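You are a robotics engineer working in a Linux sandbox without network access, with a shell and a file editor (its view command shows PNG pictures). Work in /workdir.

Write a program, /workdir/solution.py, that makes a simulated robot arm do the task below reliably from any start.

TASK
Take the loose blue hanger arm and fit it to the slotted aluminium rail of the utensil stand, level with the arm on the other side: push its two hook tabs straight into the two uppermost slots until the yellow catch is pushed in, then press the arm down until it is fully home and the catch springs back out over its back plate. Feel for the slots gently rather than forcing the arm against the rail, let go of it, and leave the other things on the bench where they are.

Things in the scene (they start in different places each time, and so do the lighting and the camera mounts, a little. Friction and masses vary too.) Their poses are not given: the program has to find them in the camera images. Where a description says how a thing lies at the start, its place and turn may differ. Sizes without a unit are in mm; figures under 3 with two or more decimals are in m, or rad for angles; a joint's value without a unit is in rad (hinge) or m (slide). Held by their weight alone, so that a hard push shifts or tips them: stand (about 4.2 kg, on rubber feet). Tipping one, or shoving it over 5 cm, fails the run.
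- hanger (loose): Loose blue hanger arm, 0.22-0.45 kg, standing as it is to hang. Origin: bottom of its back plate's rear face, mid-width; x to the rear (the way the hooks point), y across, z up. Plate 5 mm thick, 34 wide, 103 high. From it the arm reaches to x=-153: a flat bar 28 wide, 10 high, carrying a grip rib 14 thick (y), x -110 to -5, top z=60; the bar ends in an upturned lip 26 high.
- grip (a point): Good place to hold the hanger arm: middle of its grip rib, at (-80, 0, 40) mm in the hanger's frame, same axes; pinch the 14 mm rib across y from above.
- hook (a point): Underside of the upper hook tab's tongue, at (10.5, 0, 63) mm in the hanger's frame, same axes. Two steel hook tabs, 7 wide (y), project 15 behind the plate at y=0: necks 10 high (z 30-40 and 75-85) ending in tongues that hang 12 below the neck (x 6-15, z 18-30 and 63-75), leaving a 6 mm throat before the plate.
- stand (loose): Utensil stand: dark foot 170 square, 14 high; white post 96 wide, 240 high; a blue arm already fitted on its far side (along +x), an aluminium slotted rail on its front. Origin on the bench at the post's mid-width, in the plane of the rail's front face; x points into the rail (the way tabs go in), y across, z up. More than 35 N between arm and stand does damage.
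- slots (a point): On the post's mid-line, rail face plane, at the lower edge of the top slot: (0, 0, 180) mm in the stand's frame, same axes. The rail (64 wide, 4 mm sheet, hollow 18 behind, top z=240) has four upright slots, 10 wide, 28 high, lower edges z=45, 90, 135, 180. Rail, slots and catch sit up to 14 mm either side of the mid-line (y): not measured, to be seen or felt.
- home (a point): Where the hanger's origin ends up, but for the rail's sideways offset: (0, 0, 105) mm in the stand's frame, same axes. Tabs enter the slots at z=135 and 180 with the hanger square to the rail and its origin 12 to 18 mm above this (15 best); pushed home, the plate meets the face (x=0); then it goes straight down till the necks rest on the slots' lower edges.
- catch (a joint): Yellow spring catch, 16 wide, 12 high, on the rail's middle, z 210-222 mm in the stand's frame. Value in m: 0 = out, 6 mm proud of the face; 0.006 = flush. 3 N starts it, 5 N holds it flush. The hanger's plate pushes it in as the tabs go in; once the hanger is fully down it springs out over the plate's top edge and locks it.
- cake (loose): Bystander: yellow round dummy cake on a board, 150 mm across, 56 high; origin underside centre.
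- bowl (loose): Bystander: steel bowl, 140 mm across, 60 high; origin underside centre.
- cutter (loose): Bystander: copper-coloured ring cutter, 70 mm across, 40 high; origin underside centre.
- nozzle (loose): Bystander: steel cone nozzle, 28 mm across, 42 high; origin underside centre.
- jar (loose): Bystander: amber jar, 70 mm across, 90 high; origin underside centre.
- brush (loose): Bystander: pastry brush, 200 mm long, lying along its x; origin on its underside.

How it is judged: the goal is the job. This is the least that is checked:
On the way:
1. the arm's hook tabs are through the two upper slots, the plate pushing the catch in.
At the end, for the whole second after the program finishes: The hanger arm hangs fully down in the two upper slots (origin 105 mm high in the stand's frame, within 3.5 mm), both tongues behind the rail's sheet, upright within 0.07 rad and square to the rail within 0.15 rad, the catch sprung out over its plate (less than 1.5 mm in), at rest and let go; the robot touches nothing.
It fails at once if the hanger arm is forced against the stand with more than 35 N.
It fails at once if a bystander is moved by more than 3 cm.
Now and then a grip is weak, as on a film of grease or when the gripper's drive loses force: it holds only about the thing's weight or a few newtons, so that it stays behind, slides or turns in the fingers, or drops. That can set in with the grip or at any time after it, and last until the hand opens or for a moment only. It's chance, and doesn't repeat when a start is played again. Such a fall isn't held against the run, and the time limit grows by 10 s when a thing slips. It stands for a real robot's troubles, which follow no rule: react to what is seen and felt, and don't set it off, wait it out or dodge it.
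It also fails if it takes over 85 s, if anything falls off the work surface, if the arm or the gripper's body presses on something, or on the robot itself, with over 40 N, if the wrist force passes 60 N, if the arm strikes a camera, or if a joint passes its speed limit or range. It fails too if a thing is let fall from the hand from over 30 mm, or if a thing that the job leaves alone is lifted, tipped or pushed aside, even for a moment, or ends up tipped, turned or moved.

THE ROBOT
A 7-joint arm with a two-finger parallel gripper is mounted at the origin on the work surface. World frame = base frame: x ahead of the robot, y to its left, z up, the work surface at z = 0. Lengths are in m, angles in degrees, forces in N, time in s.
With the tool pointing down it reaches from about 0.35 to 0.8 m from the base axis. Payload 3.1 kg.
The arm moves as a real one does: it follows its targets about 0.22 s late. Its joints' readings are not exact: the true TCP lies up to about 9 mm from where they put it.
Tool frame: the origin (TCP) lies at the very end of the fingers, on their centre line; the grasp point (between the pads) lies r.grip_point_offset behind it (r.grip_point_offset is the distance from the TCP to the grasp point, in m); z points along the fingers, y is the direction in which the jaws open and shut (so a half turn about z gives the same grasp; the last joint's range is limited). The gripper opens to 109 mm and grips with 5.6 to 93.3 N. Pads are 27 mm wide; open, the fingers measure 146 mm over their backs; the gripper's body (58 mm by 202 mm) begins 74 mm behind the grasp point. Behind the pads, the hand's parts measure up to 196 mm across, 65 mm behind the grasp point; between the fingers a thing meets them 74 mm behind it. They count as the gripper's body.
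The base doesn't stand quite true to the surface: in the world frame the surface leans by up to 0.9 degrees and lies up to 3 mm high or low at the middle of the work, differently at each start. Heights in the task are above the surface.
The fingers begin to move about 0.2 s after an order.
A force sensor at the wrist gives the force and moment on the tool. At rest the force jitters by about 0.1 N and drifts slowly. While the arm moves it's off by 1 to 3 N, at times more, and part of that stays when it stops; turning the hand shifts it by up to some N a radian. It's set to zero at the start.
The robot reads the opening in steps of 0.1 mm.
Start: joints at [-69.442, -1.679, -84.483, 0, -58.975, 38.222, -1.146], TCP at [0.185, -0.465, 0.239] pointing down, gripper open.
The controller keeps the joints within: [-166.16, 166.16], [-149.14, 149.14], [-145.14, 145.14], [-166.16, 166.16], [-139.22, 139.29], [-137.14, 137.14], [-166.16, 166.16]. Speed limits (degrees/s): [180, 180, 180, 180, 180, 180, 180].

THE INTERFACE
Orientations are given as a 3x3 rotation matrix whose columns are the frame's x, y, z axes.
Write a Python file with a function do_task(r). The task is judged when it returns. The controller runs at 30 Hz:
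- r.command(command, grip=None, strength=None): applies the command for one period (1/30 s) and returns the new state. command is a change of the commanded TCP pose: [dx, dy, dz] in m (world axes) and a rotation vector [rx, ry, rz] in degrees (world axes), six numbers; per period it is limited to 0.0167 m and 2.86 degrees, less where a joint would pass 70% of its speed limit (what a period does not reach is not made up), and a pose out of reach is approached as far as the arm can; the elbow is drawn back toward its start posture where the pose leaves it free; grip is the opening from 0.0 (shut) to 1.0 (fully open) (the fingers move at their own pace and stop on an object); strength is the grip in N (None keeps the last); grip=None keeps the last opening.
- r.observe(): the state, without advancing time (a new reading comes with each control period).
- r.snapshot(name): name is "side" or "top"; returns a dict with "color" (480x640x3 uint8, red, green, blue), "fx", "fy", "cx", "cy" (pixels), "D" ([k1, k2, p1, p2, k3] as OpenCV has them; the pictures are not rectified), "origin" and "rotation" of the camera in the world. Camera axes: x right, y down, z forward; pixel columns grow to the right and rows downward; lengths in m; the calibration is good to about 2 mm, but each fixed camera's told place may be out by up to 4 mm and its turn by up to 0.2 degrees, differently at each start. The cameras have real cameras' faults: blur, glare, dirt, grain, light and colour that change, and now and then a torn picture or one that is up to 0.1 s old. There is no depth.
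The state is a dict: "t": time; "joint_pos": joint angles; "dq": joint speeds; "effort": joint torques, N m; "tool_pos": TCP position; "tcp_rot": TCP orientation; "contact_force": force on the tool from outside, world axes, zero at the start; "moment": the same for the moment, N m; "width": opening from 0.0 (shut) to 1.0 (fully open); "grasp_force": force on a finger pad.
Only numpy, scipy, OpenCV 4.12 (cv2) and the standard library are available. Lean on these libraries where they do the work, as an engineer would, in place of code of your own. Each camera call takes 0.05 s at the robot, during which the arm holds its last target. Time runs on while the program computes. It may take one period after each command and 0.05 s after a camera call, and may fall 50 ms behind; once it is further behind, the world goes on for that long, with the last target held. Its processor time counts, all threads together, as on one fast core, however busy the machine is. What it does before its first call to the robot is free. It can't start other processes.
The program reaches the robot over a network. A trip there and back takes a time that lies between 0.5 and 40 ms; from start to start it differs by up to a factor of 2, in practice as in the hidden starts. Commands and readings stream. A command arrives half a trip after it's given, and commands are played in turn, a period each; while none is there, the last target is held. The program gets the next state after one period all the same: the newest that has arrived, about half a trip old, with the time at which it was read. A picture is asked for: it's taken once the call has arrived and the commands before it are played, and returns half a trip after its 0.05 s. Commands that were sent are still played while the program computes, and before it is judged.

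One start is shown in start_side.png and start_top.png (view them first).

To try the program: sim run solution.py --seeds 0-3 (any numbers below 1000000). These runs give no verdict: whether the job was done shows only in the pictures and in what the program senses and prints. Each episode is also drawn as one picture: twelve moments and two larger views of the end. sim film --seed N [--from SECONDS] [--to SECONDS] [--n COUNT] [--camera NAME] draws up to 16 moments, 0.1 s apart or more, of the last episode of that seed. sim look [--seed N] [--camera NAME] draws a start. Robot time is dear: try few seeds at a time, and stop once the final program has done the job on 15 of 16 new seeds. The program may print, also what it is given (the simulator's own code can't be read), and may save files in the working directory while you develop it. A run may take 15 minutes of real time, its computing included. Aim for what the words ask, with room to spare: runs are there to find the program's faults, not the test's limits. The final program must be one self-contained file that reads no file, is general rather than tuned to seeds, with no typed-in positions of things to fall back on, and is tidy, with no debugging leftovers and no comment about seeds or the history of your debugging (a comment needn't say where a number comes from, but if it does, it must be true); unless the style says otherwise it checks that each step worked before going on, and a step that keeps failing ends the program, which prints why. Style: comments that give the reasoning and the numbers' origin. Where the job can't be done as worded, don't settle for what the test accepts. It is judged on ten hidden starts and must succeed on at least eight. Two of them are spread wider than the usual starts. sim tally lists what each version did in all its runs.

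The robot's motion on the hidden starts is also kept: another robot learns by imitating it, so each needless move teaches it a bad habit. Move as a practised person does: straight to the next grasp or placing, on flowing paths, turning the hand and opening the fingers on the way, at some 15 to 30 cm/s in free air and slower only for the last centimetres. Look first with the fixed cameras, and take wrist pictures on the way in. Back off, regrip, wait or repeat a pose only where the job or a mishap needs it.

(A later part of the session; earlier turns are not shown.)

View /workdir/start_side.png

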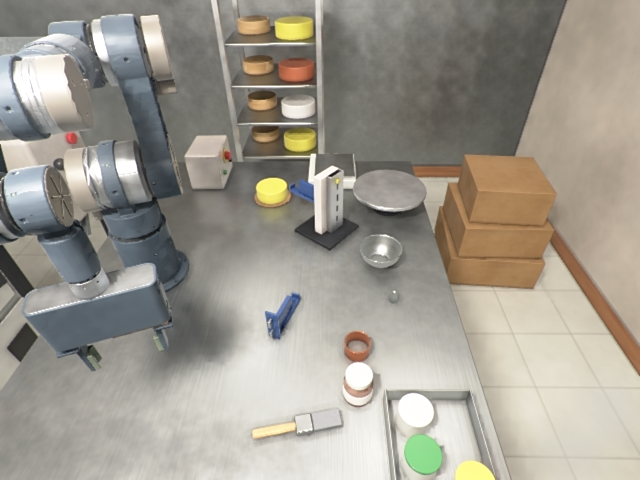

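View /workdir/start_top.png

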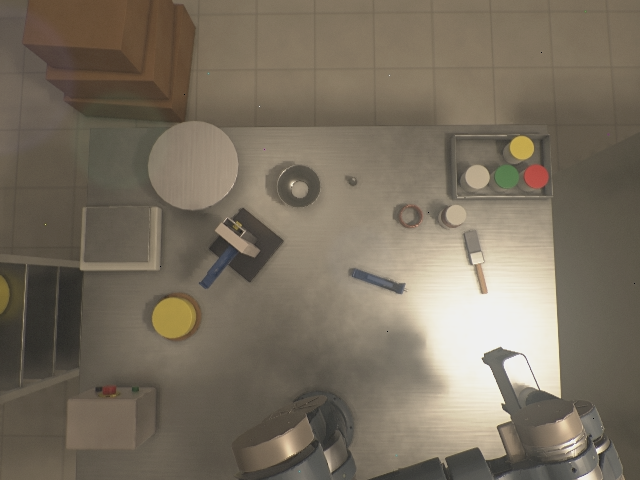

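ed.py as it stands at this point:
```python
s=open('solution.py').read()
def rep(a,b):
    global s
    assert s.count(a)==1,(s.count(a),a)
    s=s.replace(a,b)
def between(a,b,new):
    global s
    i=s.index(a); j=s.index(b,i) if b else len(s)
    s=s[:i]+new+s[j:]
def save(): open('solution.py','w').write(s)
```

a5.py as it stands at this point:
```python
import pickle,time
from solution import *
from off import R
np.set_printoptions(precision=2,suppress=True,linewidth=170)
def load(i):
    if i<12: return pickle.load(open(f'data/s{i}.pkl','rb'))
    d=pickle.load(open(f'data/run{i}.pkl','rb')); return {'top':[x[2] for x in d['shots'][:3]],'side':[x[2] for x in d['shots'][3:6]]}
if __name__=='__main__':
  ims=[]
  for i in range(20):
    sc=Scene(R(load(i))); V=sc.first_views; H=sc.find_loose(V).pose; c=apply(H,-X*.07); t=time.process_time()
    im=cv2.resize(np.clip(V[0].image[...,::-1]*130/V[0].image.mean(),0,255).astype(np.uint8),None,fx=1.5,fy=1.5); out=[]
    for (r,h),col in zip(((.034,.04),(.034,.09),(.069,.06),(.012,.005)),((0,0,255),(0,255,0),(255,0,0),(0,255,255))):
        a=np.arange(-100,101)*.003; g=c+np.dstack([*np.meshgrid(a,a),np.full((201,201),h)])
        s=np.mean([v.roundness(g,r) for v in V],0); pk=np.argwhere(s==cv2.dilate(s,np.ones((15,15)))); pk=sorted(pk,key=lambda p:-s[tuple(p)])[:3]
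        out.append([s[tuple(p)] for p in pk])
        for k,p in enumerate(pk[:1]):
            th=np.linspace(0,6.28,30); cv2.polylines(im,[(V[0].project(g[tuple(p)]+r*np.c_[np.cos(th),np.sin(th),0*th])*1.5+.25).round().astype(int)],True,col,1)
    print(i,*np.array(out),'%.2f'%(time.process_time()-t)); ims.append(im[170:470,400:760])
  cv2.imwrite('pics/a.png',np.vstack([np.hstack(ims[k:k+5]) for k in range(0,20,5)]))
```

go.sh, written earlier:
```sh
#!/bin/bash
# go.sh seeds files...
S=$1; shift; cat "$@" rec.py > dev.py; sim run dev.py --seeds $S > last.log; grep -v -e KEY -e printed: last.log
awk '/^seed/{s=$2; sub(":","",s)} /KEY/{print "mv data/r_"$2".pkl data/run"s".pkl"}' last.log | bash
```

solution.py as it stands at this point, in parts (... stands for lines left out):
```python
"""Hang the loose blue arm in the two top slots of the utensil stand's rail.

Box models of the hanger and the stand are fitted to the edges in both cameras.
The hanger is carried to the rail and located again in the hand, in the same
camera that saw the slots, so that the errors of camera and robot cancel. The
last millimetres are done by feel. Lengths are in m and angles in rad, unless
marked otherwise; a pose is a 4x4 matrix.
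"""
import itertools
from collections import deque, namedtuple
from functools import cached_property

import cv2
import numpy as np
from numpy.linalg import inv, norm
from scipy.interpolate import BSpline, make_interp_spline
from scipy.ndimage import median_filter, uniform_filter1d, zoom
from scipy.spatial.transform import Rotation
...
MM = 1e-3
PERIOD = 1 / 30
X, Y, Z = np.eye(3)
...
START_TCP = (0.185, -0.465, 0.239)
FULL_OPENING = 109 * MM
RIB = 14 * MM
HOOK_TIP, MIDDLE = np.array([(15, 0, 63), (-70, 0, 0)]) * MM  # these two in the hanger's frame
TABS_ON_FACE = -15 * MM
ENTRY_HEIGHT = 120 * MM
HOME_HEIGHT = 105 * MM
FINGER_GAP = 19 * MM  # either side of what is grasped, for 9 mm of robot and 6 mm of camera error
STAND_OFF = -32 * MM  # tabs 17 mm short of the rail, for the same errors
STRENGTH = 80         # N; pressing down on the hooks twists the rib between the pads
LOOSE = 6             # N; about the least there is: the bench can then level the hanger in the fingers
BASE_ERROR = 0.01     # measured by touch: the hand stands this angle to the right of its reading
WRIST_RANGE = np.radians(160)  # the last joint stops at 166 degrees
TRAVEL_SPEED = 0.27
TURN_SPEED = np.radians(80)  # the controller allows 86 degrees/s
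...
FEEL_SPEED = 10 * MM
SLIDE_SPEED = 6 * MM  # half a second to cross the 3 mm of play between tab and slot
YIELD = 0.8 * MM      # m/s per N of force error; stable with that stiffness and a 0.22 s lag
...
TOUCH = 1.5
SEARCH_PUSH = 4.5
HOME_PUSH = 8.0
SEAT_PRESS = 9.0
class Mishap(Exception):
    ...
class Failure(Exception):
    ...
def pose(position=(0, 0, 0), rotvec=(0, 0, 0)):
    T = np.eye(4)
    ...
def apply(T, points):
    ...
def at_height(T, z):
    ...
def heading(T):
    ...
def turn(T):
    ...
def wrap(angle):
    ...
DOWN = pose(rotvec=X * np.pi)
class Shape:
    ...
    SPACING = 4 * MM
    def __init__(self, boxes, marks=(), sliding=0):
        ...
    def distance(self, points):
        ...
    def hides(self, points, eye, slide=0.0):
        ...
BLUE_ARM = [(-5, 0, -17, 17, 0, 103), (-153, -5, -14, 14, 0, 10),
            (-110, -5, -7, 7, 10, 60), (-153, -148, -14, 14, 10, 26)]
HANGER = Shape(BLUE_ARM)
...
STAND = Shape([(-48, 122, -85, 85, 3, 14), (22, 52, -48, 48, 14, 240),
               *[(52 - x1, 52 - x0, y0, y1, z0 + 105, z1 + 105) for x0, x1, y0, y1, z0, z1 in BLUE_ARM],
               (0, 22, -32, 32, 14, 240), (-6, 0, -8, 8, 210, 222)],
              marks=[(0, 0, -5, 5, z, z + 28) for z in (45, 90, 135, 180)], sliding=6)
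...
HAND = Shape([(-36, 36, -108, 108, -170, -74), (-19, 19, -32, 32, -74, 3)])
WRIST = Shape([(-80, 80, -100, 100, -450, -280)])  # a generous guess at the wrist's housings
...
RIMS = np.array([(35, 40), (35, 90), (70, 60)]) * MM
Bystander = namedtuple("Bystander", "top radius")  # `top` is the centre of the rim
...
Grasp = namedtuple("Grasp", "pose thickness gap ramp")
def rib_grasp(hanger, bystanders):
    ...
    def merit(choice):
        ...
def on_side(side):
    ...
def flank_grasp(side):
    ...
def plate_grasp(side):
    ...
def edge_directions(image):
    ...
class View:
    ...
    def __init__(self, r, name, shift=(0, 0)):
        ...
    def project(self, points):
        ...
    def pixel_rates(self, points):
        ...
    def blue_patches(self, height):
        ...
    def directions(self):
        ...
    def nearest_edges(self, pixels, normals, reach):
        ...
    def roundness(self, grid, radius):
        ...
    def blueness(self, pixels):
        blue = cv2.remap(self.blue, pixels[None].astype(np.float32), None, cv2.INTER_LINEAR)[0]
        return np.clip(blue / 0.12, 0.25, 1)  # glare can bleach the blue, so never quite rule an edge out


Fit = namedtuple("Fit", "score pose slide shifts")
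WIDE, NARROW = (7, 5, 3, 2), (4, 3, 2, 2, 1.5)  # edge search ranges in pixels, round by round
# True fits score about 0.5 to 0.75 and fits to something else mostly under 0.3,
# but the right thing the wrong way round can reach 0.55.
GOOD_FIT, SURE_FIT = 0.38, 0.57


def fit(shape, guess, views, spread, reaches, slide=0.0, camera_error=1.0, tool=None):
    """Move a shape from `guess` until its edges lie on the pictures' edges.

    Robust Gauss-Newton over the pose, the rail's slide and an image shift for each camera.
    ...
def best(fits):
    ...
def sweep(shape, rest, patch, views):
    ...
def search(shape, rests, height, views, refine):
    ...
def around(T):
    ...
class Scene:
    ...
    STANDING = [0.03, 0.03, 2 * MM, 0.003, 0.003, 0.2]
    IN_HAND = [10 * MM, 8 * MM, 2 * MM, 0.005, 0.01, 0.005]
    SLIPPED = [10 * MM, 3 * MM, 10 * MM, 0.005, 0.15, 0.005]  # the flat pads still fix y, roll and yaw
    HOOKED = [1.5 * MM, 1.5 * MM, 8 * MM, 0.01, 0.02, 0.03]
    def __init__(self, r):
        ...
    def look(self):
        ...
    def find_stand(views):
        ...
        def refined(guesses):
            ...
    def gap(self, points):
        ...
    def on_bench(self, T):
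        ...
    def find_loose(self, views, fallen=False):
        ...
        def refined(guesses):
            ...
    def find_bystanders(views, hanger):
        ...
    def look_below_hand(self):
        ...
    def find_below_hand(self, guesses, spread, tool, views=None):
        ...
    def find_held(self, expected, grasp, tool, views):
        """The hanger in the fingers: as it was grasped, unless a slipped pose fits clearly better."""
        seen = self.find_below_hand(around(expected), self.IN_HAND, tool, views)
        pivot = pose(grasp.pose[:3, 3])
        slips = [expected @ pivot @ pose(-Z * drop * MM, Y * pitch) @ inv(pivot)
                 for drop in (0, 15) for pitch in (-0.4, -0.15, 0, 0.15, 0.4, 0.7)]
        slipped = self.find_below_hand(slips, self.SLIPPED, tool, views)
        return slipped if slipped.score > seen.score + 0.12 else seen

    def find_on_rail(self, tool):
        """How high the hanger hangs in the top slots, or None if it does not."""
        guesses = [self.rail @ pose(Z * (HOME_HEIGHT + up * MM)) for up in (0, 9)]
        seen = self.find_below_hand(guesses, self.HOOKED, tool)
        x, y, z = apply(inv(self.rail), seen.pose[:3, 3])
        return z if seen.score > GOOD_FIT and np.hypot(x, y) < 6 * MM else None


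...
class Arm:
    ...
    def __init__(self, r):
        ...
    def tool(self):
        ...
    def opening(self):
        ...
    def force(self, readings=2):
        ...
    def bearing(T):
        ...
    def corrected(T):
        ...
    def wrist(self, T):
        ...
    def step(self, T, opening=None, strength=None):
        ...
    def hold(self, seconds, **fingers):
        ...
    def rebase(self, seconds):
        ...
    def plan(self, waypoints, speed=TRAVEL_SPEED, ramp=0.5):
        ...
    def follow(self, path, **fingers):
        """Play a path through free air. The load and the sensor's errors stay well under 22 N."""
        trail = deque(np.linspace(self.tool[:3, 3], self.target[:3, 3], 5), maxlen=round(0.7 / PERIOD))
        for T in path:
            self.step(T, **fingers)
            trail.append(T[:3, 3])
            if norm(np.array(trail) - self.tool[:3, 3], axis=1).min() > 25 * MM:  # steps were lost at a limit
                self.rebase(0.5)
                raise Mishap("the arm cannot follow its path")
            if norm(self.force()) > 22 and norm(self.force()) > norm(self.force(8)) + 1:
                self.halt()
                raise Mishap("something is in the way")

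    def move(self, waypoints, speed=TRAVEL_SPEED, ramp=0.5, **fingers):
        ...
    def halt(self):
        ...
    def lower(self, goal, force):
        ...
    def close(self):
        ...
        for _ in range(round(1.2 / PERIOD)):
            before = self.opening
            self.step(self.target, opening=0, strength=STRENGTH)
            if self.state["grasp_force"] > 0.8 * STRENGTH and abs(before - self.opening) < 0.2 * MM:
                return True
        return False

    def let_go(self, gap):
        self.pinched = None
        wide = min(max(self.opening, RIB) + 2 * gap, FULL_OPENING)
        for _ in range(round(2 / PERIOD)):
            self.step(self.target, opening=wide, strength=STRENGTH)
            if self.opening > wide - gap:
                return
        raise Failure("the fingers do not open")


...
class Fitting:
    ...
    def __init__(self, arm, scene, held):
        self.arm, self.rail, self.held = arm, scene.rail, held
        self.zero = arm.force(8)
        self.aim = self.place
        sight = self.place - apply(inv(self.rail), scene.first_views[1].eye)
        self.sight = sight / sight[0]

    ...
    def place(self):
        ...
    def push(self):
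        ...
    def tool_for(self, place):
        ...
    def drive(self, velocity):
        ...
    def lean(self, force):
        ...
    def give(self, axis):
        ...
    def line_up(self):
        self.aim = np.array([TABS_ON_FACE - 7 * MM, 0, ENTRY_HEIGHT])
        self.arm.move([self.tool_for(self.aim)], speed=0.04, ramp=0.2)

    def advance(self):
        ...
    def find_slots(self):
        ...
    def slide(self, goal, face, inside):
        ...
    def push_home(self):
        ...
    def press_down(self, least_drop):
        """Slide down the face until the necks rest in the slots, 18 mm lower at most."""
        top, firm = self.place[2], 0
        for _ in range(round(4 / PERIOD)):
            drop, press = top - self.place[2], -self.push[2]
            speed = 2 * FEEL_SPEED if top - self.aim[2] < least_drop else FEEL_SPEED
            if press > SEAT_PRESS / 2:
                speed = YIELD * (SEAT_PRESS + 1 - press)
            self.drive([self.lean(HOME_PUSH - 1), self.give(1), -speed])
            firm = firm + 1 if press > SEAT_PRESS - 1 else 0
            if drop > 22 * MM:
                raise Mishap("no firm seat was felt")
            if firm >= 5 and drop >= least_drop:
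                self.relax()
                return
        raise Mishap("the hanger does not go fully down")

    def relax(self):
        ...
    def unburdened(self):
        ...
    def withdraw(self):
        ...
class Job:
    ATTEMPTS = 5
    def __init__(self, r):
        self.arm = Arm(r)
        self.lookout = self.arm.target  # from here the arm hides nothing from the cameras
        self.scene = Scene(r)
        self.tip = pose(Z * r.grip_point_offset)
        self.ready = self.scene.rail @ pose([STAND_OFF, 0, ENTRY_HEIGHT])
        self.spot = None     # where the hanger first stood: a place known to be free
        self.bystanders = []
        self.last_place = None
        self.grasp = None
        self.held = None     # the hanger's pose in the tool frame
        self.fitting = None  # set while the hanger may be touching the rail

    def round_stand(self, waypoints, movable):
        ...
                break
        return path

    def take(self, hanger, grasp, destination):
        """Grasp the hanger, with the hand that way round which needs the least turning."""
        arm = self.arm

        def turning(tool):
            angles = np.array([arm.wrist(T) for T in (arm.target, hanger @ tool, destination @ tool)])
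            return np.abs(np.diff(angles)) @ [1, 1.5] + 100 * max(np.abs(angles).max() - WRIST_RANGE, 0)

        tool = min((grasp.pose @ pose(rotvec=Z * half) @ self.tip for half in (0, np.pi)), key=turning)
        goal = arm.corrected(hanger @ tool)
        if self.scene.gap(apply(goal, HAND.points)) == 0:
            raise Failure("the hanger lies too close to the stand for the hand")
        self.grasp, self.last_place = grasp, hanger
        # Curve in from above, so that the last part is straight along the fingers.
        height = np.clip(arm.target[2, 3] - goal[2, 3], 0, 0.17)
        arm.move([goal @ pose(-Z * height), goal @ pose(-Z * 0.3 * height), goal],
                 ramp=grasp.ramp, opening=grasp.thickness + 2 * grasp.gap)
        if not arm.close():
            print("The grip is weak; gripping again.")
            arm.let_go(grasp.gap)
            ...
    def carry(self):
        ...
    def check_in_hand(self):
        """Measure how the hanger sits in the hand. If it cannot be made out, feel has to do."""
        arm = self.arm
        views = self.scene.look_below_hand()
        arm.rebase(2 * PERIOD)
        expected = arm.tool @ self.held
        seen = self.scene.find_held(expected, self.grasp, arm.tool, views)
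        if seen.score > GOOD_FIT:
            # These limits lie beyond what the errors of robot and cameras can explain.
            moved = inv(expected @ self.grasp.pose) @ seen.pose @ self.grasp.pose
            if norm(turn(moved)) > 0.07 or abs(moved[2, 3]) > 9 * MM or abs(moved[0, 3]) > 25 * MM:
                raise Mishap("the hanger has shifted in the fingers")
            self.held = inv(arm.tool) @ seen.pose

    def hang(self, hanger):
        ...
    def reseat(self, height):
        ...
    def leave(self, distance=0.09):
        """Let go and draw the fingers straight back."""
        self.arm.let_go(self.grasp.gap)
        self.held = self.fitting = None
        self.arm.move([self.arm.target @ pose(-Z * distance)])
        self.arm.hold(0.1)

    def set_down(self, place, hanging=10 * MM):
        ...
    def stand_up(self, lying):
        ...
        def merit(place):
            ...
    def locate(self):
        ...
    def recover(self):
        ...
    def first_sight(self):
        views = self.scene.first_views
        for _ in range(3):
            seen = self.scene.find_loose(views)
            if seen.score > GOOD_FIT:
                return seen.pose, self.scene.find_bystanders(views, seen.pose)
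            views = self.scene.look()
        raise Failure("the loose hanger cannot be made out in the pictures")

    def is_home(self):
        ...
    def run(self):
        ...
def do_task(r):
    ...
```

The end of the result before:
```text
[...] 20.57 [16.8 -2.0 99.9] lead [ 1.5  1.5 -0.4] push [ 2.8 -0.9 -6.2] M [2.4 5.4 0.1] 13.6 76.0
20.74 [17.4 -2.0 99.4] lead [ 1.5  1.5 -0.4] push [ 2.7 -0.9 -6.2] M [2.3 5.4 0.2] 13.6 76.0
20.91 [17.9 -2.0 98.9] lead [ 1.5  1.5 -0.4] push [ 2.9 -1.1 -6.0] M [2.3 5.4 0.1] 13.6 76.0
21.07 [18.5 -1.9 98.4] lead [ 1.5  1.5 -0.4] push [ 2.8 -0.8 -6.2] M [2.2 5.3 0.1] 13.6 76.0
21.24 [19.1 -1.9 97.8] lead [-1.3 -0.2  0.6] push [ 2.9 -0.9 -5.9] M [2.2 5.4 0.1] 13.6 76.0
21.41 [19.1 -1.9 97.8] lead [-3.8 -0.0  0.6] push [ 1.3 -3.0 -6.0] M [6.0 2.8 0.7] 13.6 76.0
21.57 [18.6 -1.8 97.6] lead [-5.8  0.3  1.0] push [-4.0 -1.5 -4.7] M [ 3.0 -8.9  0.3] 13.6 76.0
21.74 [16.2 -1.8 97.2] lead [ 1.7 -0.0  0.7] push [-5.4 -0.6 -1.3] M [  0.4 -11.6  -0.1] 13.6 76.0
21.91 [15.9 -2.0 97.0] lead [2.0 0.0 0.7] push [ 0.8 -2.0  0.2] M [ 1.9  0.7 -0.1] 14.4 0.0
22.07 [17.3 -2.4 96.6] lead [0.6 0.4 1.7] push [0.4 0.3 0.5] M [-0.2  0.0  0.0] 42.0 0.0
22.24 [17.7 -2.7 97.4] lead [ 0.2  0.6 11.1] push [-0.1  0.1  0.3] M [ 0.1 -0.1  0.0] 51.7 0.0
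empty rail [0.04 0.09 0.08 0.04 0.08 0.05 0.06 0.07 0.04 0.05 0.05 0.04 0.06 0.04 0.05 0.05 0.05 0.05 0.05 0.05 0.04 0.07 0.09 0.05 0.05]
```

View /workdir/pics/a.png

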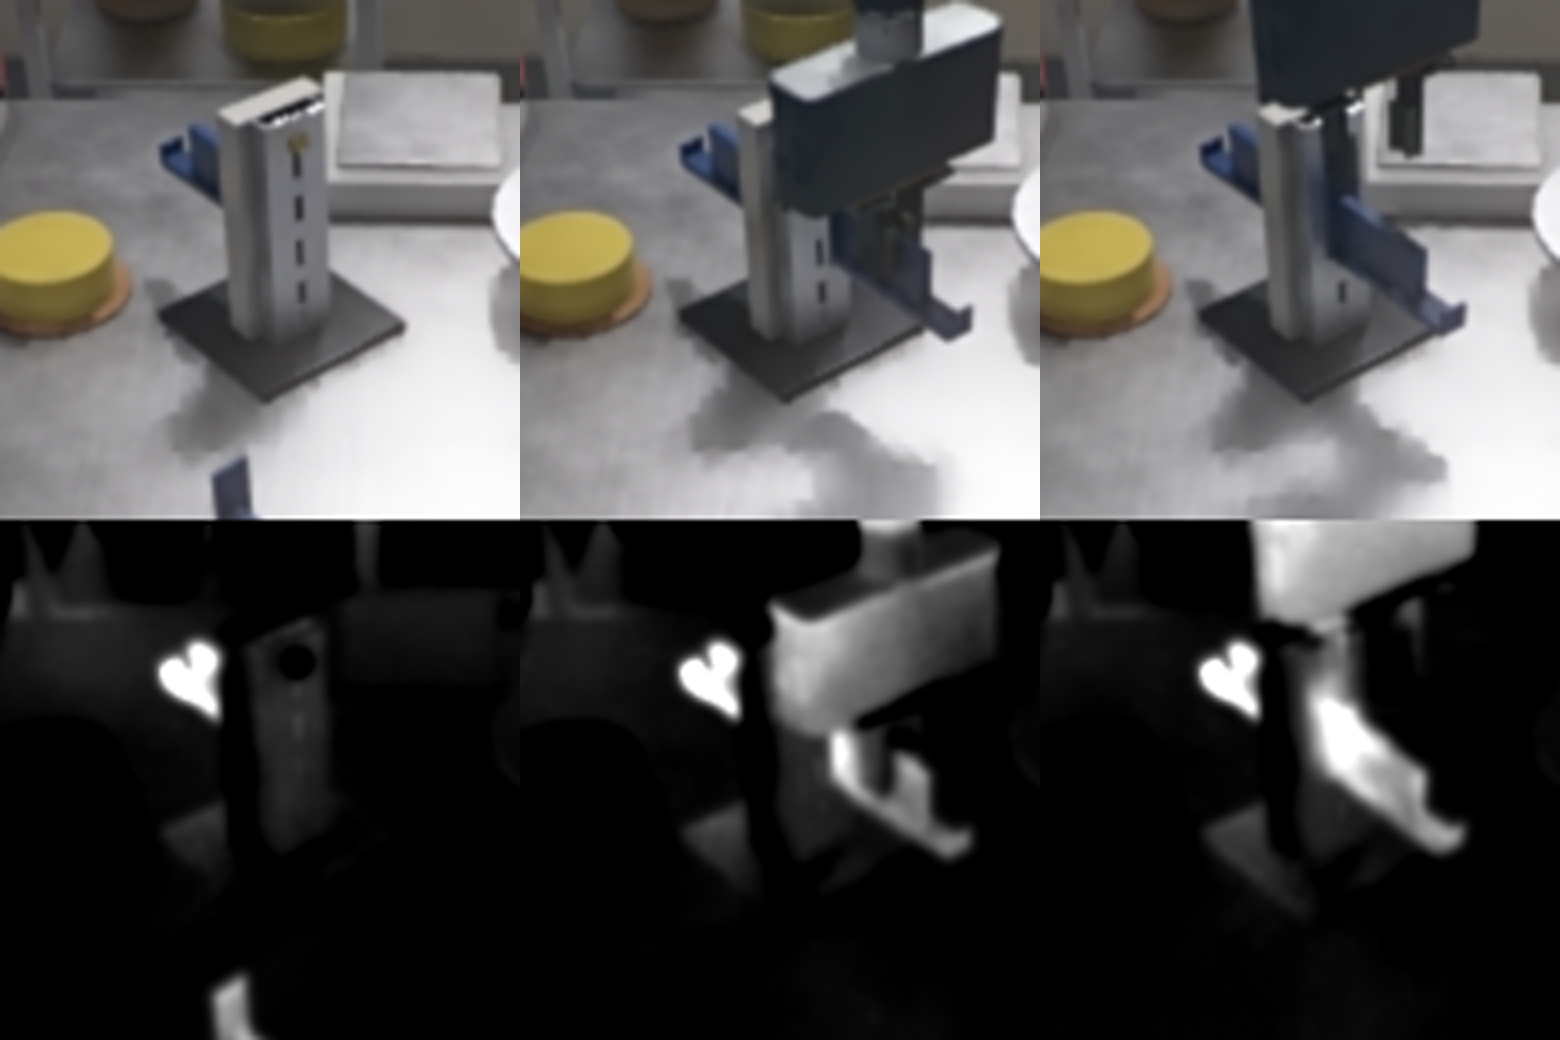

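```bash
cd /workdir; python3 - <<'E'
from ed import *
rep('''# True fits score about 0.5 to 0.75 and fits to something else mostly under 0.3,
# but the right thing the wrong way round can reach 0.55.
GOOD_FIT, SURE_FIT = 0.38, 0.57''','''# True fits score about 0.5 to 0.75, less in glare. An empty place scores about 0.1, some other
# thing mostly under 0.3, but the right thing the wrong way round can reach 0.55.
FAINT_FIT, GOOD_FIT, SURE_FIT = 0.25, 0.38, 0.57''')
rep("blue / 0.12","blue / 0.08")
rep("return z if seen.score > GOOD_FIT","return z if seen.score > FAINT_FIT")
rep("slipped.score > seen.score + 0.12","slipped.score > max(seen.score + 0.12, GOOD_FIT)")
rep('''        if seen.score > GOOD_FIT:
            # These''','''        if seen.score > FAINT_FIT:
            # These''')
rep("expected = arm.tool @ self.held\n","expected = pose(-Z * 0.7 * MM) @ arm.tool @ self.held  # by touch it hangs that much low on average\n")
rep('''        top, firm = self.place[2], 0
''','''        (depth, _, top), firm = self.place, 0
''')
rep('''            if drop > 22 * MM:''','''            if self.place[0] > depth + 4 * MM:
                raise Mishap("the fingers slide along the rib")
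            if drop > 22 * MM:''')
between("    def let_go","        raise Failure(\"the fingers",'''    def let_go(self, grasp):
        """Open as far as before the grasp, which is known to clear the neighbours."""
        self.pinched = None
        wide = min(max(grasp.thickness + 2 * grasp.gap, self.opening + 4 * MM), FULL_OPENING)
        free = (self.opening + wide) / 2
        for _ in range(round(2 / PERIOD)):
            self.step(self.target, opening=wide, strength=STRENGTH)
            if self.opening > free - 0.5 * MM:
                return
''')
rep("let_go(grasp.gap)","let_go(grasp)");rep("let_go(self.grasp.gap)","let_go(self.grasp)")
rep("        self.last_place = None\n","        self.last_place = None  # where it was last grasped or put down\n")
rep('''        self.spot = None     # where the hanger first stood: a place known to be free
        self.bystanders = []
''','''        self.bystanders = []
        self.spot = None        # where the hanger first stood
''')
rep("self.held = None     #","self.held = None        #");rep("self.fitting = None  #","self.fitting = None     #")
rep("        self.sight = sight / sight[0]\n","        self.sight = sight / sight[0]  # the side camera's line of sight, per unit of depth\n")
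rep('''        self.aim = np.array([TABS_ON_FACE - 7''','''        """Bring the tabs in front of the slots, 7 mm short of the face."""
        self.aim = np.array([TABS_ON_FACE - 7''')
rep('''The load and the sensor's errors stay well under 22 N."""''','''The load and the sensor's errors stay well
        under 22 N, so a force that rises past that is a collision."""''')
rep('''        def turning(tool):
''','''        def turning(tool):  # turning with the load counts extra; passing the joint's range is ruled out
''')
rep('''last millimetres are done by feel. Lengths are in m and angles in rad, unless
marked otherwise; a pose is a 4x4 matrix.''','''last millimetres are done by feel. If the hanger slips or falls, it is put down
or found again, stood up if need be, and grasped afresh.

Lengths are in m and angles in rad, unless marked otherwise; a pose is a 4x4 matrix.''')
save()
E
sed -n '1,/^# -* moving/p' solution.py; awk 'length>120' solution.py; OMP_NUM_THREADS=1 python3 - <<'E'
from a5 import *
for i in range(25):
    sc=Scene(R(load(i)));h=sc.find_loose(sc.first_views)
    fl=max(fit(HANGER,h.pose@pose(-X*x,Z*np.pi),sc.first_views,sc.STANDING,NARROW,camera_error=.3).score for x in(.145,.153,.16))
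    print(i,'%.2f %.2f %.2f'%(h.score,fl,sc.find_below_hand([sc.rail@pose(Z*z) for z in(.105,.114)],sc.HOOKED,None).score),end=' | ')
E
./go.sh 24 solution.py trace.py injE.py
```

```text
"""Hang the loose blue arm in the two top slots of the utensil stand's rail.

Box models of the hanger and the stand are fitted to the edges in both cameras.
The hanger is carried to the rail and located again in the hand, in the same
camera that saw the slots, so that the errors of camera and robot cancel. The
last millimetres are done by feel. If the hanger slips or falls, it is put down
or found again, stood up if need be, and grasped afresh.

Lengths are in m and angles in rad, unless marked otherwise; a pose is a 4x4 matrix.
"""
import itertools
from collections import deque, namedtuple
from functools import cached_property

import cv2
import numpy as np
from numpy.linalg import inv, norm
from scipy.interpolate import BSpline, make_interp_spline
from scipy.ndimage import median_filter, uniform_filter1d, zoom
from scipy.spatial.transform import Rotation

cv2.setNumThreads(1)  # every thread's time is charged, so more of them gain nothing

MM = 1e-3
PERIOD = 1 / 30
X, Y, Z = np.eye(3)

# From the task's figures. Places are those of the hanger's origin in the rail's frame.
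START_TCP = (0.185, -0.465, 0.239)
FULL_OPENING = 109 * MM
RIB = 14 * MM
HOOK_TIP, MIDDLE = np.array([(15, 0, 63), (-70, 0, 0)]) * MM  # these two in the hanger's frame
TABS_ON_FACE = -15 * MM
ENTRY_HEIGHT = 120 * MM
HOME_HEIGHT = 105 * MM

FINGER_GAP = 19 * MM  # either side of what is grasped, for 9 mm of robot and 6 mm of camera error
STAND_OFF = -32 * MM  # tabs 17 mm short of the rail, for the same errors
STRENGTH = 80         # N; pressing down on the hooks twists the rib between the pads
LOOSE = 6             # N; about the least there is: the bench can then level the hanger in the fingers
BASE_ERROR = 0.01     # measured by touch: the hand stands this angle to the right of its reading
WRIST_RANGE = np.radians(160)  # the last joint stops at 166 degrees

TRAVEL_SPEED = 0.27
TURN_SPEED = np.radians(80)  # the controller allows 86 degrees/s
# The arm gives about 3 N per mm and answers late, so 10 mm/s costs some 5 N on contact.
FEEL_SPEED = 10 * MM
SLIDE_SPEED = 6 * MM  # half a second to cross the 3 mm of play between tab and slot
YIELD = 0.8 * MM      # m/s per N of force error; stable with that stiffness and a 0.22 s lag

# Forces in N. The catch needs 5; about 15 at slot height would tip the stand
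# (41 N of weight, some 75 mm from its rear feet, pushed 200 mm up).
TOUCH = 1.5
SEARCH_PUSH = 4.5
HOME_PUSH = 8.0
SEAT_PRESS = 9.0


class Mishap(Exception):
    """A step went wrong in a way that another try may mend."""


class Failure(Exception):
    """There is no safe way to go on."""


# ---------------------------------------------------------------- geometry

def pose(position=(0, 0, 0), rotvec=(0, 0, 0)):
    T = np.eye(4)
    T[:3, :3] = Rotation.from_rotvec(rotvec).as_matrix()
    T[:3, 3] = position
    return T


def apply(T, points):
    return np.asarray(points) @ T[:3, :3].T + T[:3, 3]


def at_height(T, z):
    return pose(Z * (z - T[2, 3])) @ T


def heading(T):
    return np.arctan2(T[1, 0], T[0, 0])


def turn(T):
    return Rotation.from_matrix(T[:3, :3]).as_rotvec()


def wrap(angle):
    return (angle + np.pi) % (2 * np.pi) - np.pi


DOWN = pose(rotvec=X * np.pi)


class Shape:
    """Boxes (x0, x1, y0, y1, z0, z1 in mm), with points spread along their edges.

    `marks` are flat outlines on a face. The last `sliding` entries of boxes and
    marks together can shift along y, as the rail does on its post.
    """
    SPACING = 4 * MM

    def __init__(self, boxes, marks=(), sliding=0):
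        spans = np.array([*boxes, *marks], float).reshape(-1, 3, 2) * MM
        slides = np.arange(len(spans)) >= len(spans) - sliding
        self.boxes, self.box_slides = spans[:len(boxes)], slides[:len(boxes)]
        samples = []
        for (k, span), a in itertools.product(enumerate(spans), range(3)):
            b, c = (a + 1) % 3, (a + 2) % 3
            count = int(np.ptp(span[a]) / self.SPACING)
            if count < 2:
                continue
            for u, v in itertools.product(np.unique(span[b]), np.unique(span[c])):
                p = np.zeros((count, 3))
                p[:, a], p[:, b], p[:, c] = np.linspace(*span[a], count + 2)[1:-1], u, v
                if k < len(boxes):
                    # An outer edge has material in just one of the four quadrants round it.
                    nudges = [0.3 * MM * np.roll([0, i, j], a) for i in (-1, 1) for j in (-1, 1)]
                    p = p[sum(self.distance(p + nudge) == 0 for nudge in nudges) == 1]
                samples += [(point, np.eye(3)[a], slides[k]) for point in p]
        self.points, self.along, self.slides = map(np.array, zip(*samples))

    def distance(self, points):
        p = points[:, None]
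        return norm(p - np.clip(p, self.boxes[..., 0], self.boxes[..., 1]), axis=2).min(1)

    def hides(self, points, eye, slide=0.0):
        """Which points the boxes hide from the eye (slab test, in the shape's frame)."""
        boxes = self.boxes + np.array([0.2, -0.2]) * MM  # shrunk, or an edge would hide itself
        boxes[self.box_slides, 1] += slide
        rays = (eye - points + 1e-12).T[:, None]
        near, far = ((boxes[..., side].T[..., None] - points.T[:, None]) / rays for side in (0, 1))
        enter, leave = np.minimum(near, far).max(0), np.maximum(near, far).min(0)
        return ((enter < leave) & (leave > 0)).any(0)


# Plate, bar, rib and lip. The steel tabs are left out: they hardly show against the bench.
BLUE_ARM = [(-5, 0, -17, 17, 0, 103), (-153, -5, -14, 14, 0, 10),
            (-110, -5, -7, 7, 10, 60), (-153, -148, -14, 14, 10, 26)]
HANGER = Shape(BLUE_ARM)
# Foot, post, fitted arm, rail, catch and slots. The post's depth (x 22 to 52), the
# foot's place under it and the 3 mm gap below the foot were measured in pictures.
STAND = Shape([(-48, 122, -85, 85, 3, 14), (22, 52, -48, 48, 14, 240),
               *[(52 - x1, 52 - x0, y0, y1, z0 + 105, z1 + 105) for x0, x1, y0, y1, z0, z1 in BLUE_ARM],
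               (0, 22, -32, 32, 14, 240), (-6, 0, -8, 8, 210, 222)],
              marks=[(0, 0, -5, 5, z, z + 28) for z in (45, 90, 135, 180)], sliding=6)
# The gripper's body and its nearly shut fingers in the tool frame, some 6 mm oversize.
HAND = Shape([(-36, 36, -108, 108, -170, -74), (-19, 19, -32, 32, -74, 3)])
WRIST = Shape([(-80, 80, -100, 100, -450, -280)])  # a generous guess at the wrist's housings

# Rim radius and height of the cutter, the jar and the bowl: the things a finger could land on.
RIMS = np.array([(35, 40), (35, 90), (70, 60)]) * MM
Bystander = namedtuple("Bystander", "top radius")  # `top` is the centre of the rim

# The pads' pose in the hanger's frame, what lies between them, the gap on either side of it
# while the fingers are open, and the time in s taken to speed up and to slow down on the way.
Grasp = namedtuple("Grasp", "pose thickness gap ramp")


def rib_grasp(hanger, bystanders):
    """The grasp on the rib that keeps the fingers clear of the hanger's neighbours.

    The hanger's boxes balance near x = -58 mm. Held at -65 it hardly wants to turn, and the
    hand (29 mm half thickness) stays 36 mm from the rail. Where a neighbour leaves less than
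    12 mm of room, the grasp moves along the rib, opens less, or stays above the neighbour.
    """
    rims = [(apply(inv(hanger), b.top) / MM, b.radius / MM) for b in bystanders]

    def merit(choice):
        x, z, gap = choice
        room = min(12, gap + 3)  # knocking the rib is the lesser evil
        for (bx, by, top), radius in rims:
            # A finger is 27 mm wide and 18.5 thick, and ends 11.5 below the grasp point.
            beside = np.hypot(max(abs(bx - x) - 13.5, 0), max(abs(by) - (7 + gap + 18.5), 0)) - radius
            room = min(room, max(beside, 2 * (z - 11.5 - top)))  # heights are known about twice as well
        return room - 0.03 * abs(x + 65) - 0.15 * (z - 39) + 0.1 * gap

    x, z, gap = max(itertools.product((-65, -56, -48, -74, -83, -92), (39, 54, 57), (FINGER_GAP / MM, 15, 12, 9, 6)),
                    key=merit)
    return Grasp(pose(np.array([x, 0, z]) * MM) @ DOWN, RIB, gap * MM, 0.5 if gap > 12 else 0.9)


def on_side(side):
    """The pose of a hanger lying with its `side` * y up, over the place where it would stand."""
    return pose([0, side * 35 * MM, 17 * MM], X * side * np.pi / 2)


def flank_grasp(side):
    """For a hanger on its side: across bar and rib, fingertips 10 mm over the bench."""
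    return Grasp(pose(np.array([-70, side * 5, 30]) * MM, X * side * np.pi / 2), 60 * MM, FINGER_GAP, 0.9)


def plate_grasp(side):
    """Across the plate and the upper tab. The hand leans 40 degrees one way while the
    hanger lies, and 50 the other way once it stands, so its body clears the bench in both."""
    lean = pose(np.array([5, side * 6, 82]) * MM, X * side * np.radians(130))
    return Grasp(lean @ pose(rotvec=Z * np.pi / 2), 20 * MM, FINGER_GAP, 0.9)


# ---------------------------------------------------------------- seeing

def edge_directions(image):
    """Each pixel's gradient as a complex number of length 0 to 1. Its angle is doubled,
    so that it does not matter which side of an edge is the lighter."""
    smooth = cv2.GaussianBlur(np.log(image + 20), (0, 0), 0.7)
    gx, gy = (cv2.Sobel(smooth, -1, *order, scale=1 / 8) for order in ((1, 0), (0, 1)))
    return ((gx + 1j * gy) ** 2).sum(2) / ((gx ** 2 + gy ** 2).sum(2) + 0.03 ** 2)  # weaker ones are grain


class View:
    """What one camera sees now. `shift` is a known correction of its calibration, in pixels."""

    def __init__(self, r, name, shift=(0, 0)):
        shots = [r.snapshot(name) for _ in range(3)]
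        s = shots[0]
        self.K = np.array([[s["fx"], 0, s["cx"] + shift[0]], [0, s["fy"], s["cy"] + shift[1]], [0, 0, 1]])
        self.D, self.eye, self.R = (np.array(s[key], float) for key in ("D", "origin", "rotation"))
        a, b, c = (shot["color"] for shot in shots)
        median = np.clip(c, np.minimum(a, b), np.maximum(a, b))  # outvotes a torn picture
        self.image = cv2.GaussianBlur(median.astype(np.float32), (0, 0), 0.5)
        # Blue over red ignores brightness; the mostly grey surroundings give the light's own tint.
        blue = np.log((self.image[..., 2] + 10) / (self.image[..., 0] + 10))
        tint = cv2.resize(median_filter(blue[8::16, 8::16], 7), blue.shape[::-1])
        self.blue = np.maximum(cv2.GaussianBlur(np.maximum(blue - tint, -0.1), (0, 0), 1), 0)

    def project(self, points):
        local = (points - self.eye) @ self.R
        return cv2.projectPoints(local, np.zeros(3), np.zeros(3), self.K, self.D)[0][:, 0]

    def pixel_rates(self, points):
        """d(pixel)/d(point), without the lens distortion: near enough for a Jacobian."""
        local = (points - self.eye) @ self.R
        rows = self.R.T[:2] - (local[:, :2] / local[:, 2:])[..., None] * self.R.T[2]
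        return rows * (self.K[0, 0] / local[:, 2])[:, None, None]

    def blue_patches(self, height):
        """The centres of the three bluest patches of about an arm's size, taken to be at `height`."""
        blue = cv2.morphologyEx(self.blue, cv2.MORPH_TOPHAT, np.ones((31, 31)))  # drops the bluish robot
        _, labels, stats, centres = cv2.connectedComponentsWithStats((blue > 0.15).astype(np.uint8))
        areas = stats[:, cv2.CC_STAT_AREA]
        patches = np.flatnonzero((areas > 50) & (areas < 2500))  # from above, a whole arm covers some 500 pixels
        for k in sorted(patches, key=lambda k: -np.percentile(blue[labels == k], 80))[:3]:
            ray = self.R @ np.r_[cv2.undistortPoints(centres[k][None, None], self.K, self.D).ravel(), 1]
            yield self.eye + ray * (height - self.eye[2]) / ray[2]

    @cached_property
    def directions(self):
        field = edge_directions(self.image)
        return cv2.GaussianBlur(np.dstack([field.real, field.imag]), (0, 0), 0.8)

    def nearest_edges(self, pixels, normals, reach):
        """How far along each normal the likeliest edge lies (pixels), and how clear it is (0 to 1)."""
        steps = np.arange(-reach - 1, reach + 1.01, 0.5)
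        grid = pixels[:, None] + steps[:, None] * normals[:, None]
        beside = (normals[:, ::-1] * [0.7, -0.7])[:, None]
        profile = sum(cv2.remap(self.image, g.astype(np.float32), None, cv2.INTER_CUBIC)
                      for g in (grid - beside, grid + beside)) / 2
        slope = profile[:, 2:] - profile[:, :-2]
        contrast = np.hypot(slope.mean(2), slope[..., 2] - slope[..., 0]) / (profile.mean((1, 2))[:, None] + 20)
        before, mid, after, places = contrast[:, :-2], contrast[:, 1:-1], contrast[:, 2:], steps[2:-2]
        merit = np.sqrt(mid) * (mid >= before) * (mid > after) * np.exp(-(places / reach) ** 2)
        at = np.arange(len(pixels)), merit.argmax(1)
        vertex = 0.25 * (after[at] - before[at]) / np.maximum(2 * mid[at] - before[at] - after[at], 1e-6)
        return places[at[1]] + np.clip(vertex, -0.25, 0.25), np.minimum(mid[at] / 0.15, 1) * (merit[at] > 0)

    def roundness(self, grid, radius):
        """For each point of a level grid: how well edges run along a circle round it (at most 1)."""
        pixels = self.project(grid[::4, ::4].reshape(-1, 3)).reshape(*grid[::4, ::4].shape[:2], 2)
        pixels = zoom(pixels, (len(grid) / len(pixels),) * 2 + (1,), order=1).astype(np.float32)
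        field = edge_directions(cv2.remap(self.image, pixels, None, cv2.INTER_LINEAR))
        cells = radius / norm(grid[0, 1] - grid[0, 0])
        v, u = np.mgrid[-int(cells) - 2:int(cells) + 3, -int(cells) - 2:int(cells) + 3]
        ring = np.exp(-(np.hypot(u, v) - cells) ** 2)
        ring = ring / ring.sum() * np.exp(2j * np.arctan2(v, u))
        return cv2.filter2D(field.real, -1, ring.real) + cv2.filter2D(field.imag, -1, ring.imag)

    def blueness(self, pixels):
        blue = cv2.remap(self.blue, pixels[None].astype(np.float32), None, cv2.INTER_LINEAR)[0]
        return np.clip(blue / 0.08, 0.25, 1)  # glare can bleach the blue, so never quite rule an edge out


Fit = namedtuple("Fit", "score pose slide shifts")
WIDE, NARROW = (7, 5, 3, 2), (4, 3, 2, 2, 1.5)  # edge search ranges in pixels, round by round
# True fits score about 0.5 to 0.75, less in glare. An empty place scores about 0.1, some other
# thing mostly under 0.3, but the right thing the wrong way round can reach 0.55.
FAINT_FIT, GOOD_FIT, SURE_FIT = 0.25, 0.38, 0.57


def fit(shape, guess, views, spread, reaches, slide=0.0, camera_error=1.0, tool=None):
    """Move a shape from `guess` until its edges lie on the pictures' edges.

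    Robust Gauss-Newton over the pose, the rail's slide and an image shift for each camera.
    `spread` (three lengths, three angles, in the shape's frame) and `camera_error` (pixels)
    say how far these are expected to be out. Edges behind the hand at `tool` are skipped.
    The score is the share of the edges that found a match.
    """
    sigma = np.r_[spread, 10 * MM, [camera_error] * 2 * len(views)]
    p = np.zeros(len(sigma))
    p[6] = slide
    for reach in reaches:
        T = guess @ pose(p[:3], p[3:6])
        local = shape.points + np.outer(shape.slides, Y * p[6])
        world = apply(T, local)
        rows = []
        for k, view in enumerate(views):
            seen = ~shape.hides(local, apply(inv(T), view.eye), p[6])
            if tool is not None:
                seen &= ~HAND.hides(apply(inv(tool), world), apply(inv(tool), view.eye))
            if seen.sum() < 20:
                return Fit(0.0, guess, slide, np.zeros((len(views), 2)))
            shift = slice(7 + 2 * k, 9 + 2 * k)
            pixels = view.project(world[seen]) + p[shift]
            rates = view.pixel_rates(world[seen]) @ T[:3, :3]
            tangents = np.einsum("nij,nj->ni", rates, shape.along[seen])
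            scale = norm(tangents, axis=1)
            normals = tangents[:, ::-1] * [1, -1] / scale[:, None]
            miss, clear = view.nearest_edges(pixels, normals, reach)
            if shape is HANGER:
                clear *= view.blueness(pixels + miss[:, None] * normals)
            J = np.zeros((len(pixels), len(p)))
            J[:, :3] = np.einsum("ni,nij->nj", normals, rates)
            J[:, 3:6] = np.cross(local[seen], J[:, :3])
            J[:, 6] = J[:, 1] * shape.slides[seen]
            J[:, shift] = normals
            # On an edge seen end-on, the points that crowd into one pixel count as one.
            rows.append((J, miss, clear, np.minimum(scale * shape.SPACING, 1)))
        J, miss, clear, share = map(np.concatenate, zip(*rows))
        step = np.zeros(len(p))
        for _ in range(4):
            weighted = J.T * clear * share / (1 + ((miss - J @ step) / (0.25 * reach)) ** 2)
            step = np.linalg.solve(weighted @ J + np.diag(sigma ** -2), weighted @ miss - p / sigma ** 2)
        p += step
    score = np.average(clear * np.exp(-((miss - J @ step) / 0.7) ** 2), weights=share)
    return Fit(score, guess @ pose(p[:3], p[3:6]), p[6], p[7:].reshape(-1, 2))


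def best(fits):
    return max(fits, key=lambda f: f.score, default=Fit(0.0, np.eye(4), 0.0, None))


def sweep(shape, rest, patch, views):
    """Guesses for a shape near a blue patch. Glare can spoil the patch's outline, so every heading
    and every shift up to 54 mm is tried, and judged by the directions of the edges.
    `rest` is a pose of the shape on the bench that has its blue part over the origin."""
    steps = np.arange(-54, 55, 6) * MM
    shifts = np.array(list(itertools.product(steps, steps, [0])))
    every = len(shape.points) // 160
    points, along = shape.points[::every], shape.along[::every]
    scores, poses = [], []
    for yaw in np.linspace(0, 2 * np.pi, 60, endpoint=False):
        T = pose(patch * [1, 1, 0], Z * yaw) @ rest
        match = 0
        for view in views:
            seen = ~shape.hides(points, apply(inv(T), view.eye))
            world = apply(T, points[seen])
            rates = view.pixel_rates(world)
            tangents = np.einsum("nij,nj->ni", rates @ T[:3, :3], along[seen]) @ [1, 1j]
            pixels = view.project(world) + (shifts @ rates.mean(0).T)[:, None]
            found = cv2.remap(view.directions, pixels.astype(np.float32), None, cv2.INTER_LINEAR)
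            wanted = (1j * tangents) ** 2 / abs(tangents)  # across each edge, weighted by its length
            match = match + (found.view(np.complex64)[..., 0] @ wanted.conj()).real / abs(wanted).sum()
        scores.append(match.max())
        poses.append(pose(shifts[match.argmax()]) @ T)
    ranked = np.argsort(scores)[::-1]
    return [poses[k] for k in {*ranked[:3], (ranked[0] + 30) % 60}]  # always try the other way round too


def search(shape, rests, height, views, refine):
    """Go through the blue patches of both cameras until one gives a sure fit; else take the best."""
    fits = []
    for patch in (patch for view in views for patch in view.blue_patches(height)):
        fits.append(refine([guess for rest in rests for guess in sweep(shape, rest, patch, views)]))
        if fits[-1].score > SURE_FIT:
            break
    return best(fits)


def around(T):
    """Guesses that cover the robot's error, since from afar a fit can settle on the wrong edge."""
    return [T @ pose(np.array([x, y, 0]) * MM) for x in (-9, 0, 9) for y in (-7, 0, 7)]


class Scene:
    """Where the stand is, and ways to find the hanger relative to it."""
    # How far the hanger may be from where it is expected (see `fit`).
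    STANDING = [0.03, 0.03, 2 * MM, 0.003, 0.003, 0.2]
    IN_HAND = [10 * MM, 8 * MM, 2 * MM, 0.005, 0.01, 0.005]
    SLIPPED = [10 * MM, 3 * MM, 10 * MM, 0.005, 0.15, 0.005]  # the flat pads still fix y, roll and yaw
    HOOKED = [1.5 * MM, 1.5 * MM, 8 * MM, 0.01, 0.02, 0.03]

    def __init__(self, r):
        self.r = r
        self.shifts = np.zeros((2, 2))
        for _ in range(3):
            views = self.look()
            stand = self.find_stand(views)
            if stand.score > GOOD_FIT:
                break
        else:
            raise Failure("the stand cannot be made out in the pictures")
        self.stand = stand.pose
        self.rail = stand.pose @ pose(Y * stand.slide)
        # The stand is the common landmark that brings the two cameras into agreement.
        self.shifts = stand.shifts
        for view, shift in zip(views, self.shifts):
            view.K[:2, 2] += shift
        self.first_views = views

    def look(self):
        return [View(self.r, name, shift) for name, shift in zip(("top", "side"), self.shifts)]

    @staticmethod
    def find_stand(views):
        """The stand, found by its fitted arm, which shows about 150 mm behind the rail and 135 mm up."""
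        spread = [0.03, 0.03, 3 * MM, 0.008, 0.008, 0.2]  # the bench: 3 mm and 0.9 degrees at most

        def refined(guesses):
            rough = best(fit(STAND, guess, views, spread, WIDE) for guess in guesses).pose
            level = pose(rough[:3, 3] * [1, 1, 0], Z * heading(rough))
            # The rail's parallel edges are easily mistaken for each other, so try it across its range.
            return best(fit(STAND, level, views, spread, NARROW, slide * MM) for slide in (-10, 0, 10))

        return search(STAND, [pose(-X * 0.15)], 0.135, views, refined)

    def gap(self, points):
        return STAND.distance(apply(inv(self.stand), points)).min()

    def on_bench(self, T):
        """The pose T brought onto the bench, whose height and lean the stand shows."""
        local = inv(self.stand) @ T
        return self.stand @ pose(local[:3, 3] * [1, 1, 0], Z * heading(local))

    def find_loose(self, views, fallen=False):
        """The hanger on the bench. After a fall it may lie on its side, or partly on the stand's foot."""
        spread, rests = self.STANDING, [pose(-MIDDLE)]
        if fallen:
            spread = [0.03, 0.03, 0.03, 0.1, 0.1, 0.1]
            rests += [on_side(side) @ pose(-MIDDLE) for side in (-1, 1)]

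        def refined(guesses):
            rough = [fit(HANGER, guess, views, spread, WIDE, camera_error=0.3) for guess in guesses]
            rough = [f for f in rough if apply(inv(self.stand), f.pose[:3, 3])[2] < 0.05]  # not the fitted arm
            starts = [f.pose if fallen else self.on_bench(f.pose) for f in sorted(rough, key=lambda f: -f.score)[:3]]
            return best(fit(HANGER, start, views, spread, NARROW, camera_error=0.3) for start in starts)

        return search(HANGER, rests, 0.03, views, refined)

    @staticmethod
    def find_bystanders(views, hanger):
        """The round things within 0.3 m of the hanger. Only at a rim's true height do both cameras agree."""
        steps = np.linspace(-0.3, 0.3, 201)
        found = []
        for radius, height in RIMS:
            grid = hanger[:3, 3] + np.dstack(np.meshgrid(steps, steps, [height]))
            score = np.mean([view.roundness(grid, radius - 1 * MM) for view in views], axis=0)
            peaks = (score == cv2.dilate(score, np.ones((15, 15)))) & (score > max(0.4, 0.85 * score.max()))
            found += [Bystander(top, radius) for top in grid[peaks]]
        return found

    def look_below_hand(self):
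        """Only the side camera sees under the arm. Checked against touch, its fits of a
        hanger at the rail lie about 0.3 pixels too high."""
        return [View(self.r, "side", self.shifts[1] + [0, -0.3])]

    def find_below_hand(self, guesses, spread, tool, views=None):
        views = views or self.look_below_hand()
        return best(fit(HANGER, guess, views, spread, NARROW, camera_error=0.01, tool=tool) for guess in guesses)

    def find_held(self, expected, grasp, tool, views):
        """The hanger in the fingers: as it was grasped, unless a slipped pose fits clearly better."""
        seen = self.find_below_hand(around(expected), self.IN_HAND, tool, views)
        pivot = pose(grasp.pose[:3, 3])
        slips = [expected @ pivot @ pose(-Z * drop * MM, Y * pitch) @ inv(pivot)
                 for drop in (0, 15) for pitch in (-0.4, -0.15, 0, 0.15, 0.4, 0.7)]
        slipped = self.find_below_hand(slips, self.SLIPPED, tool, views)
        return slipped if slipped.score > max(seen.score + 0.12, GOOD_FIT) else seen

    def find_on_rail(self, tool):
        """How high the hanger hangs in the top slots, or None if it does not."""
        guesses = [self.rail @ pose(Z * (HOME_HEIGHT + up * MM)) for up in (0, 9)]
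        seen = self.find_below_hand(guesses, self.HOOKED, tool)
        x, y, z = apply(inv(self.rail), seen.pose[:3, 3])
        return z if seen.score > FAINT_FIT and np.hypot(x, y) < 6 * MM else None


# ---------------------------------------------------------------- moving
0 0.65 0.48 0.05 | 1 0.68 0.50 0.11 | 2 0.61 0.48 0.10 | 3 0.71 0.50 0.04 | 4 0.69 0.55 0.09 | 5 0.58 0.42 0.06 | 6 0.70 0.54 0.07 | 7 0.69 0.48 0.10 | 8 0.66 0.50 0.06 | 9 0.63 0.48 0.06 | 10 0.65 0.46 0.07 | 11 0.63 0.44 0.05 | 12 0.71 0.52 0.09 | 13 0.52 0.38 0.04 | 14 0.70 0.53 0.07 | 15 0.62 0.43 0.06 | 16 0.72 0.50 0.06 | 17 0.53 0.39 0.05 | 18 0.70 0.53 0.06 | 19 0.56 0.40 0.06 | 20 0.67 0.46 0.04 | 21 0.76 0.59 0.09 | 22 0.65 0.46 0.13 | 23 0.57 0.40 0.07 | 24 0.62 0.49 0.05 | seed 24: ran (22.36 s, 0.99 s of it while the program computed)
  peaks (forces smoothed over 0.04 s; joint_speed as a share of its limit): {'wrist_N': 18.05, 'joint_speed': 0.2}
      find_loose t=1.2 0.62 [-187.   218.    -0.4] [5. 0. 0.] stand [482.7 283.2  -1.1] 132
      grasp [-65.   0.  39.] 19.0 []
      take t=4.8 w=13.6 [  -7.    7. -102.    0.  -49.   21.   36.] [-1.  -0.6  1.8]
      find_below_hand t=7.2 0.41 [-33.    0.5 118. ] [-0.1 -0.2 -0. ] 
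      find_below_hand t=7.3 0.40 [-32.2   0.1 118. ] [-0.1 -0.7  0. ] 
      advance  t=9.9 [ -3.6  -0.4 119.9] [ 2.2 -0.1  0.3]
      push_home  t=11.8 [  2.7  -0.4 119.8] [ 7.1 -0.6  1.1]
    Mishap: test break-off.
      withdraw False t=13.4 [  0.4  -1.1 115.4] [-8.   1.2 -1.1]
      find_below_hand t=14.9 0.53 [ -0.3  -0.  104.9] [-0.4 -1.  -0.1] 
    really 0.10488327980924034
      grasp [-65.   0.  39.] 19.0 []
      take t=16.3 w=13.6 [ 23.  13. -82.   0. -50.  34.  71.] [-1.1 -1.4  2.4]
      press_down  t=16.8 [  5.7  -2.5 110.5] [  6.2  -5.1 -14.7]
    TUG rose 3.0 mm, force 6.5
      find_below_hand t=21.0 0.55 [ -0.5  -0.3 105. ] [-0.3 -0.9 -0.1] 
    The hanger is home in the top slots.
seed 24 drawn, picture: /workdir/pics/film_48_24.png
1 run
```

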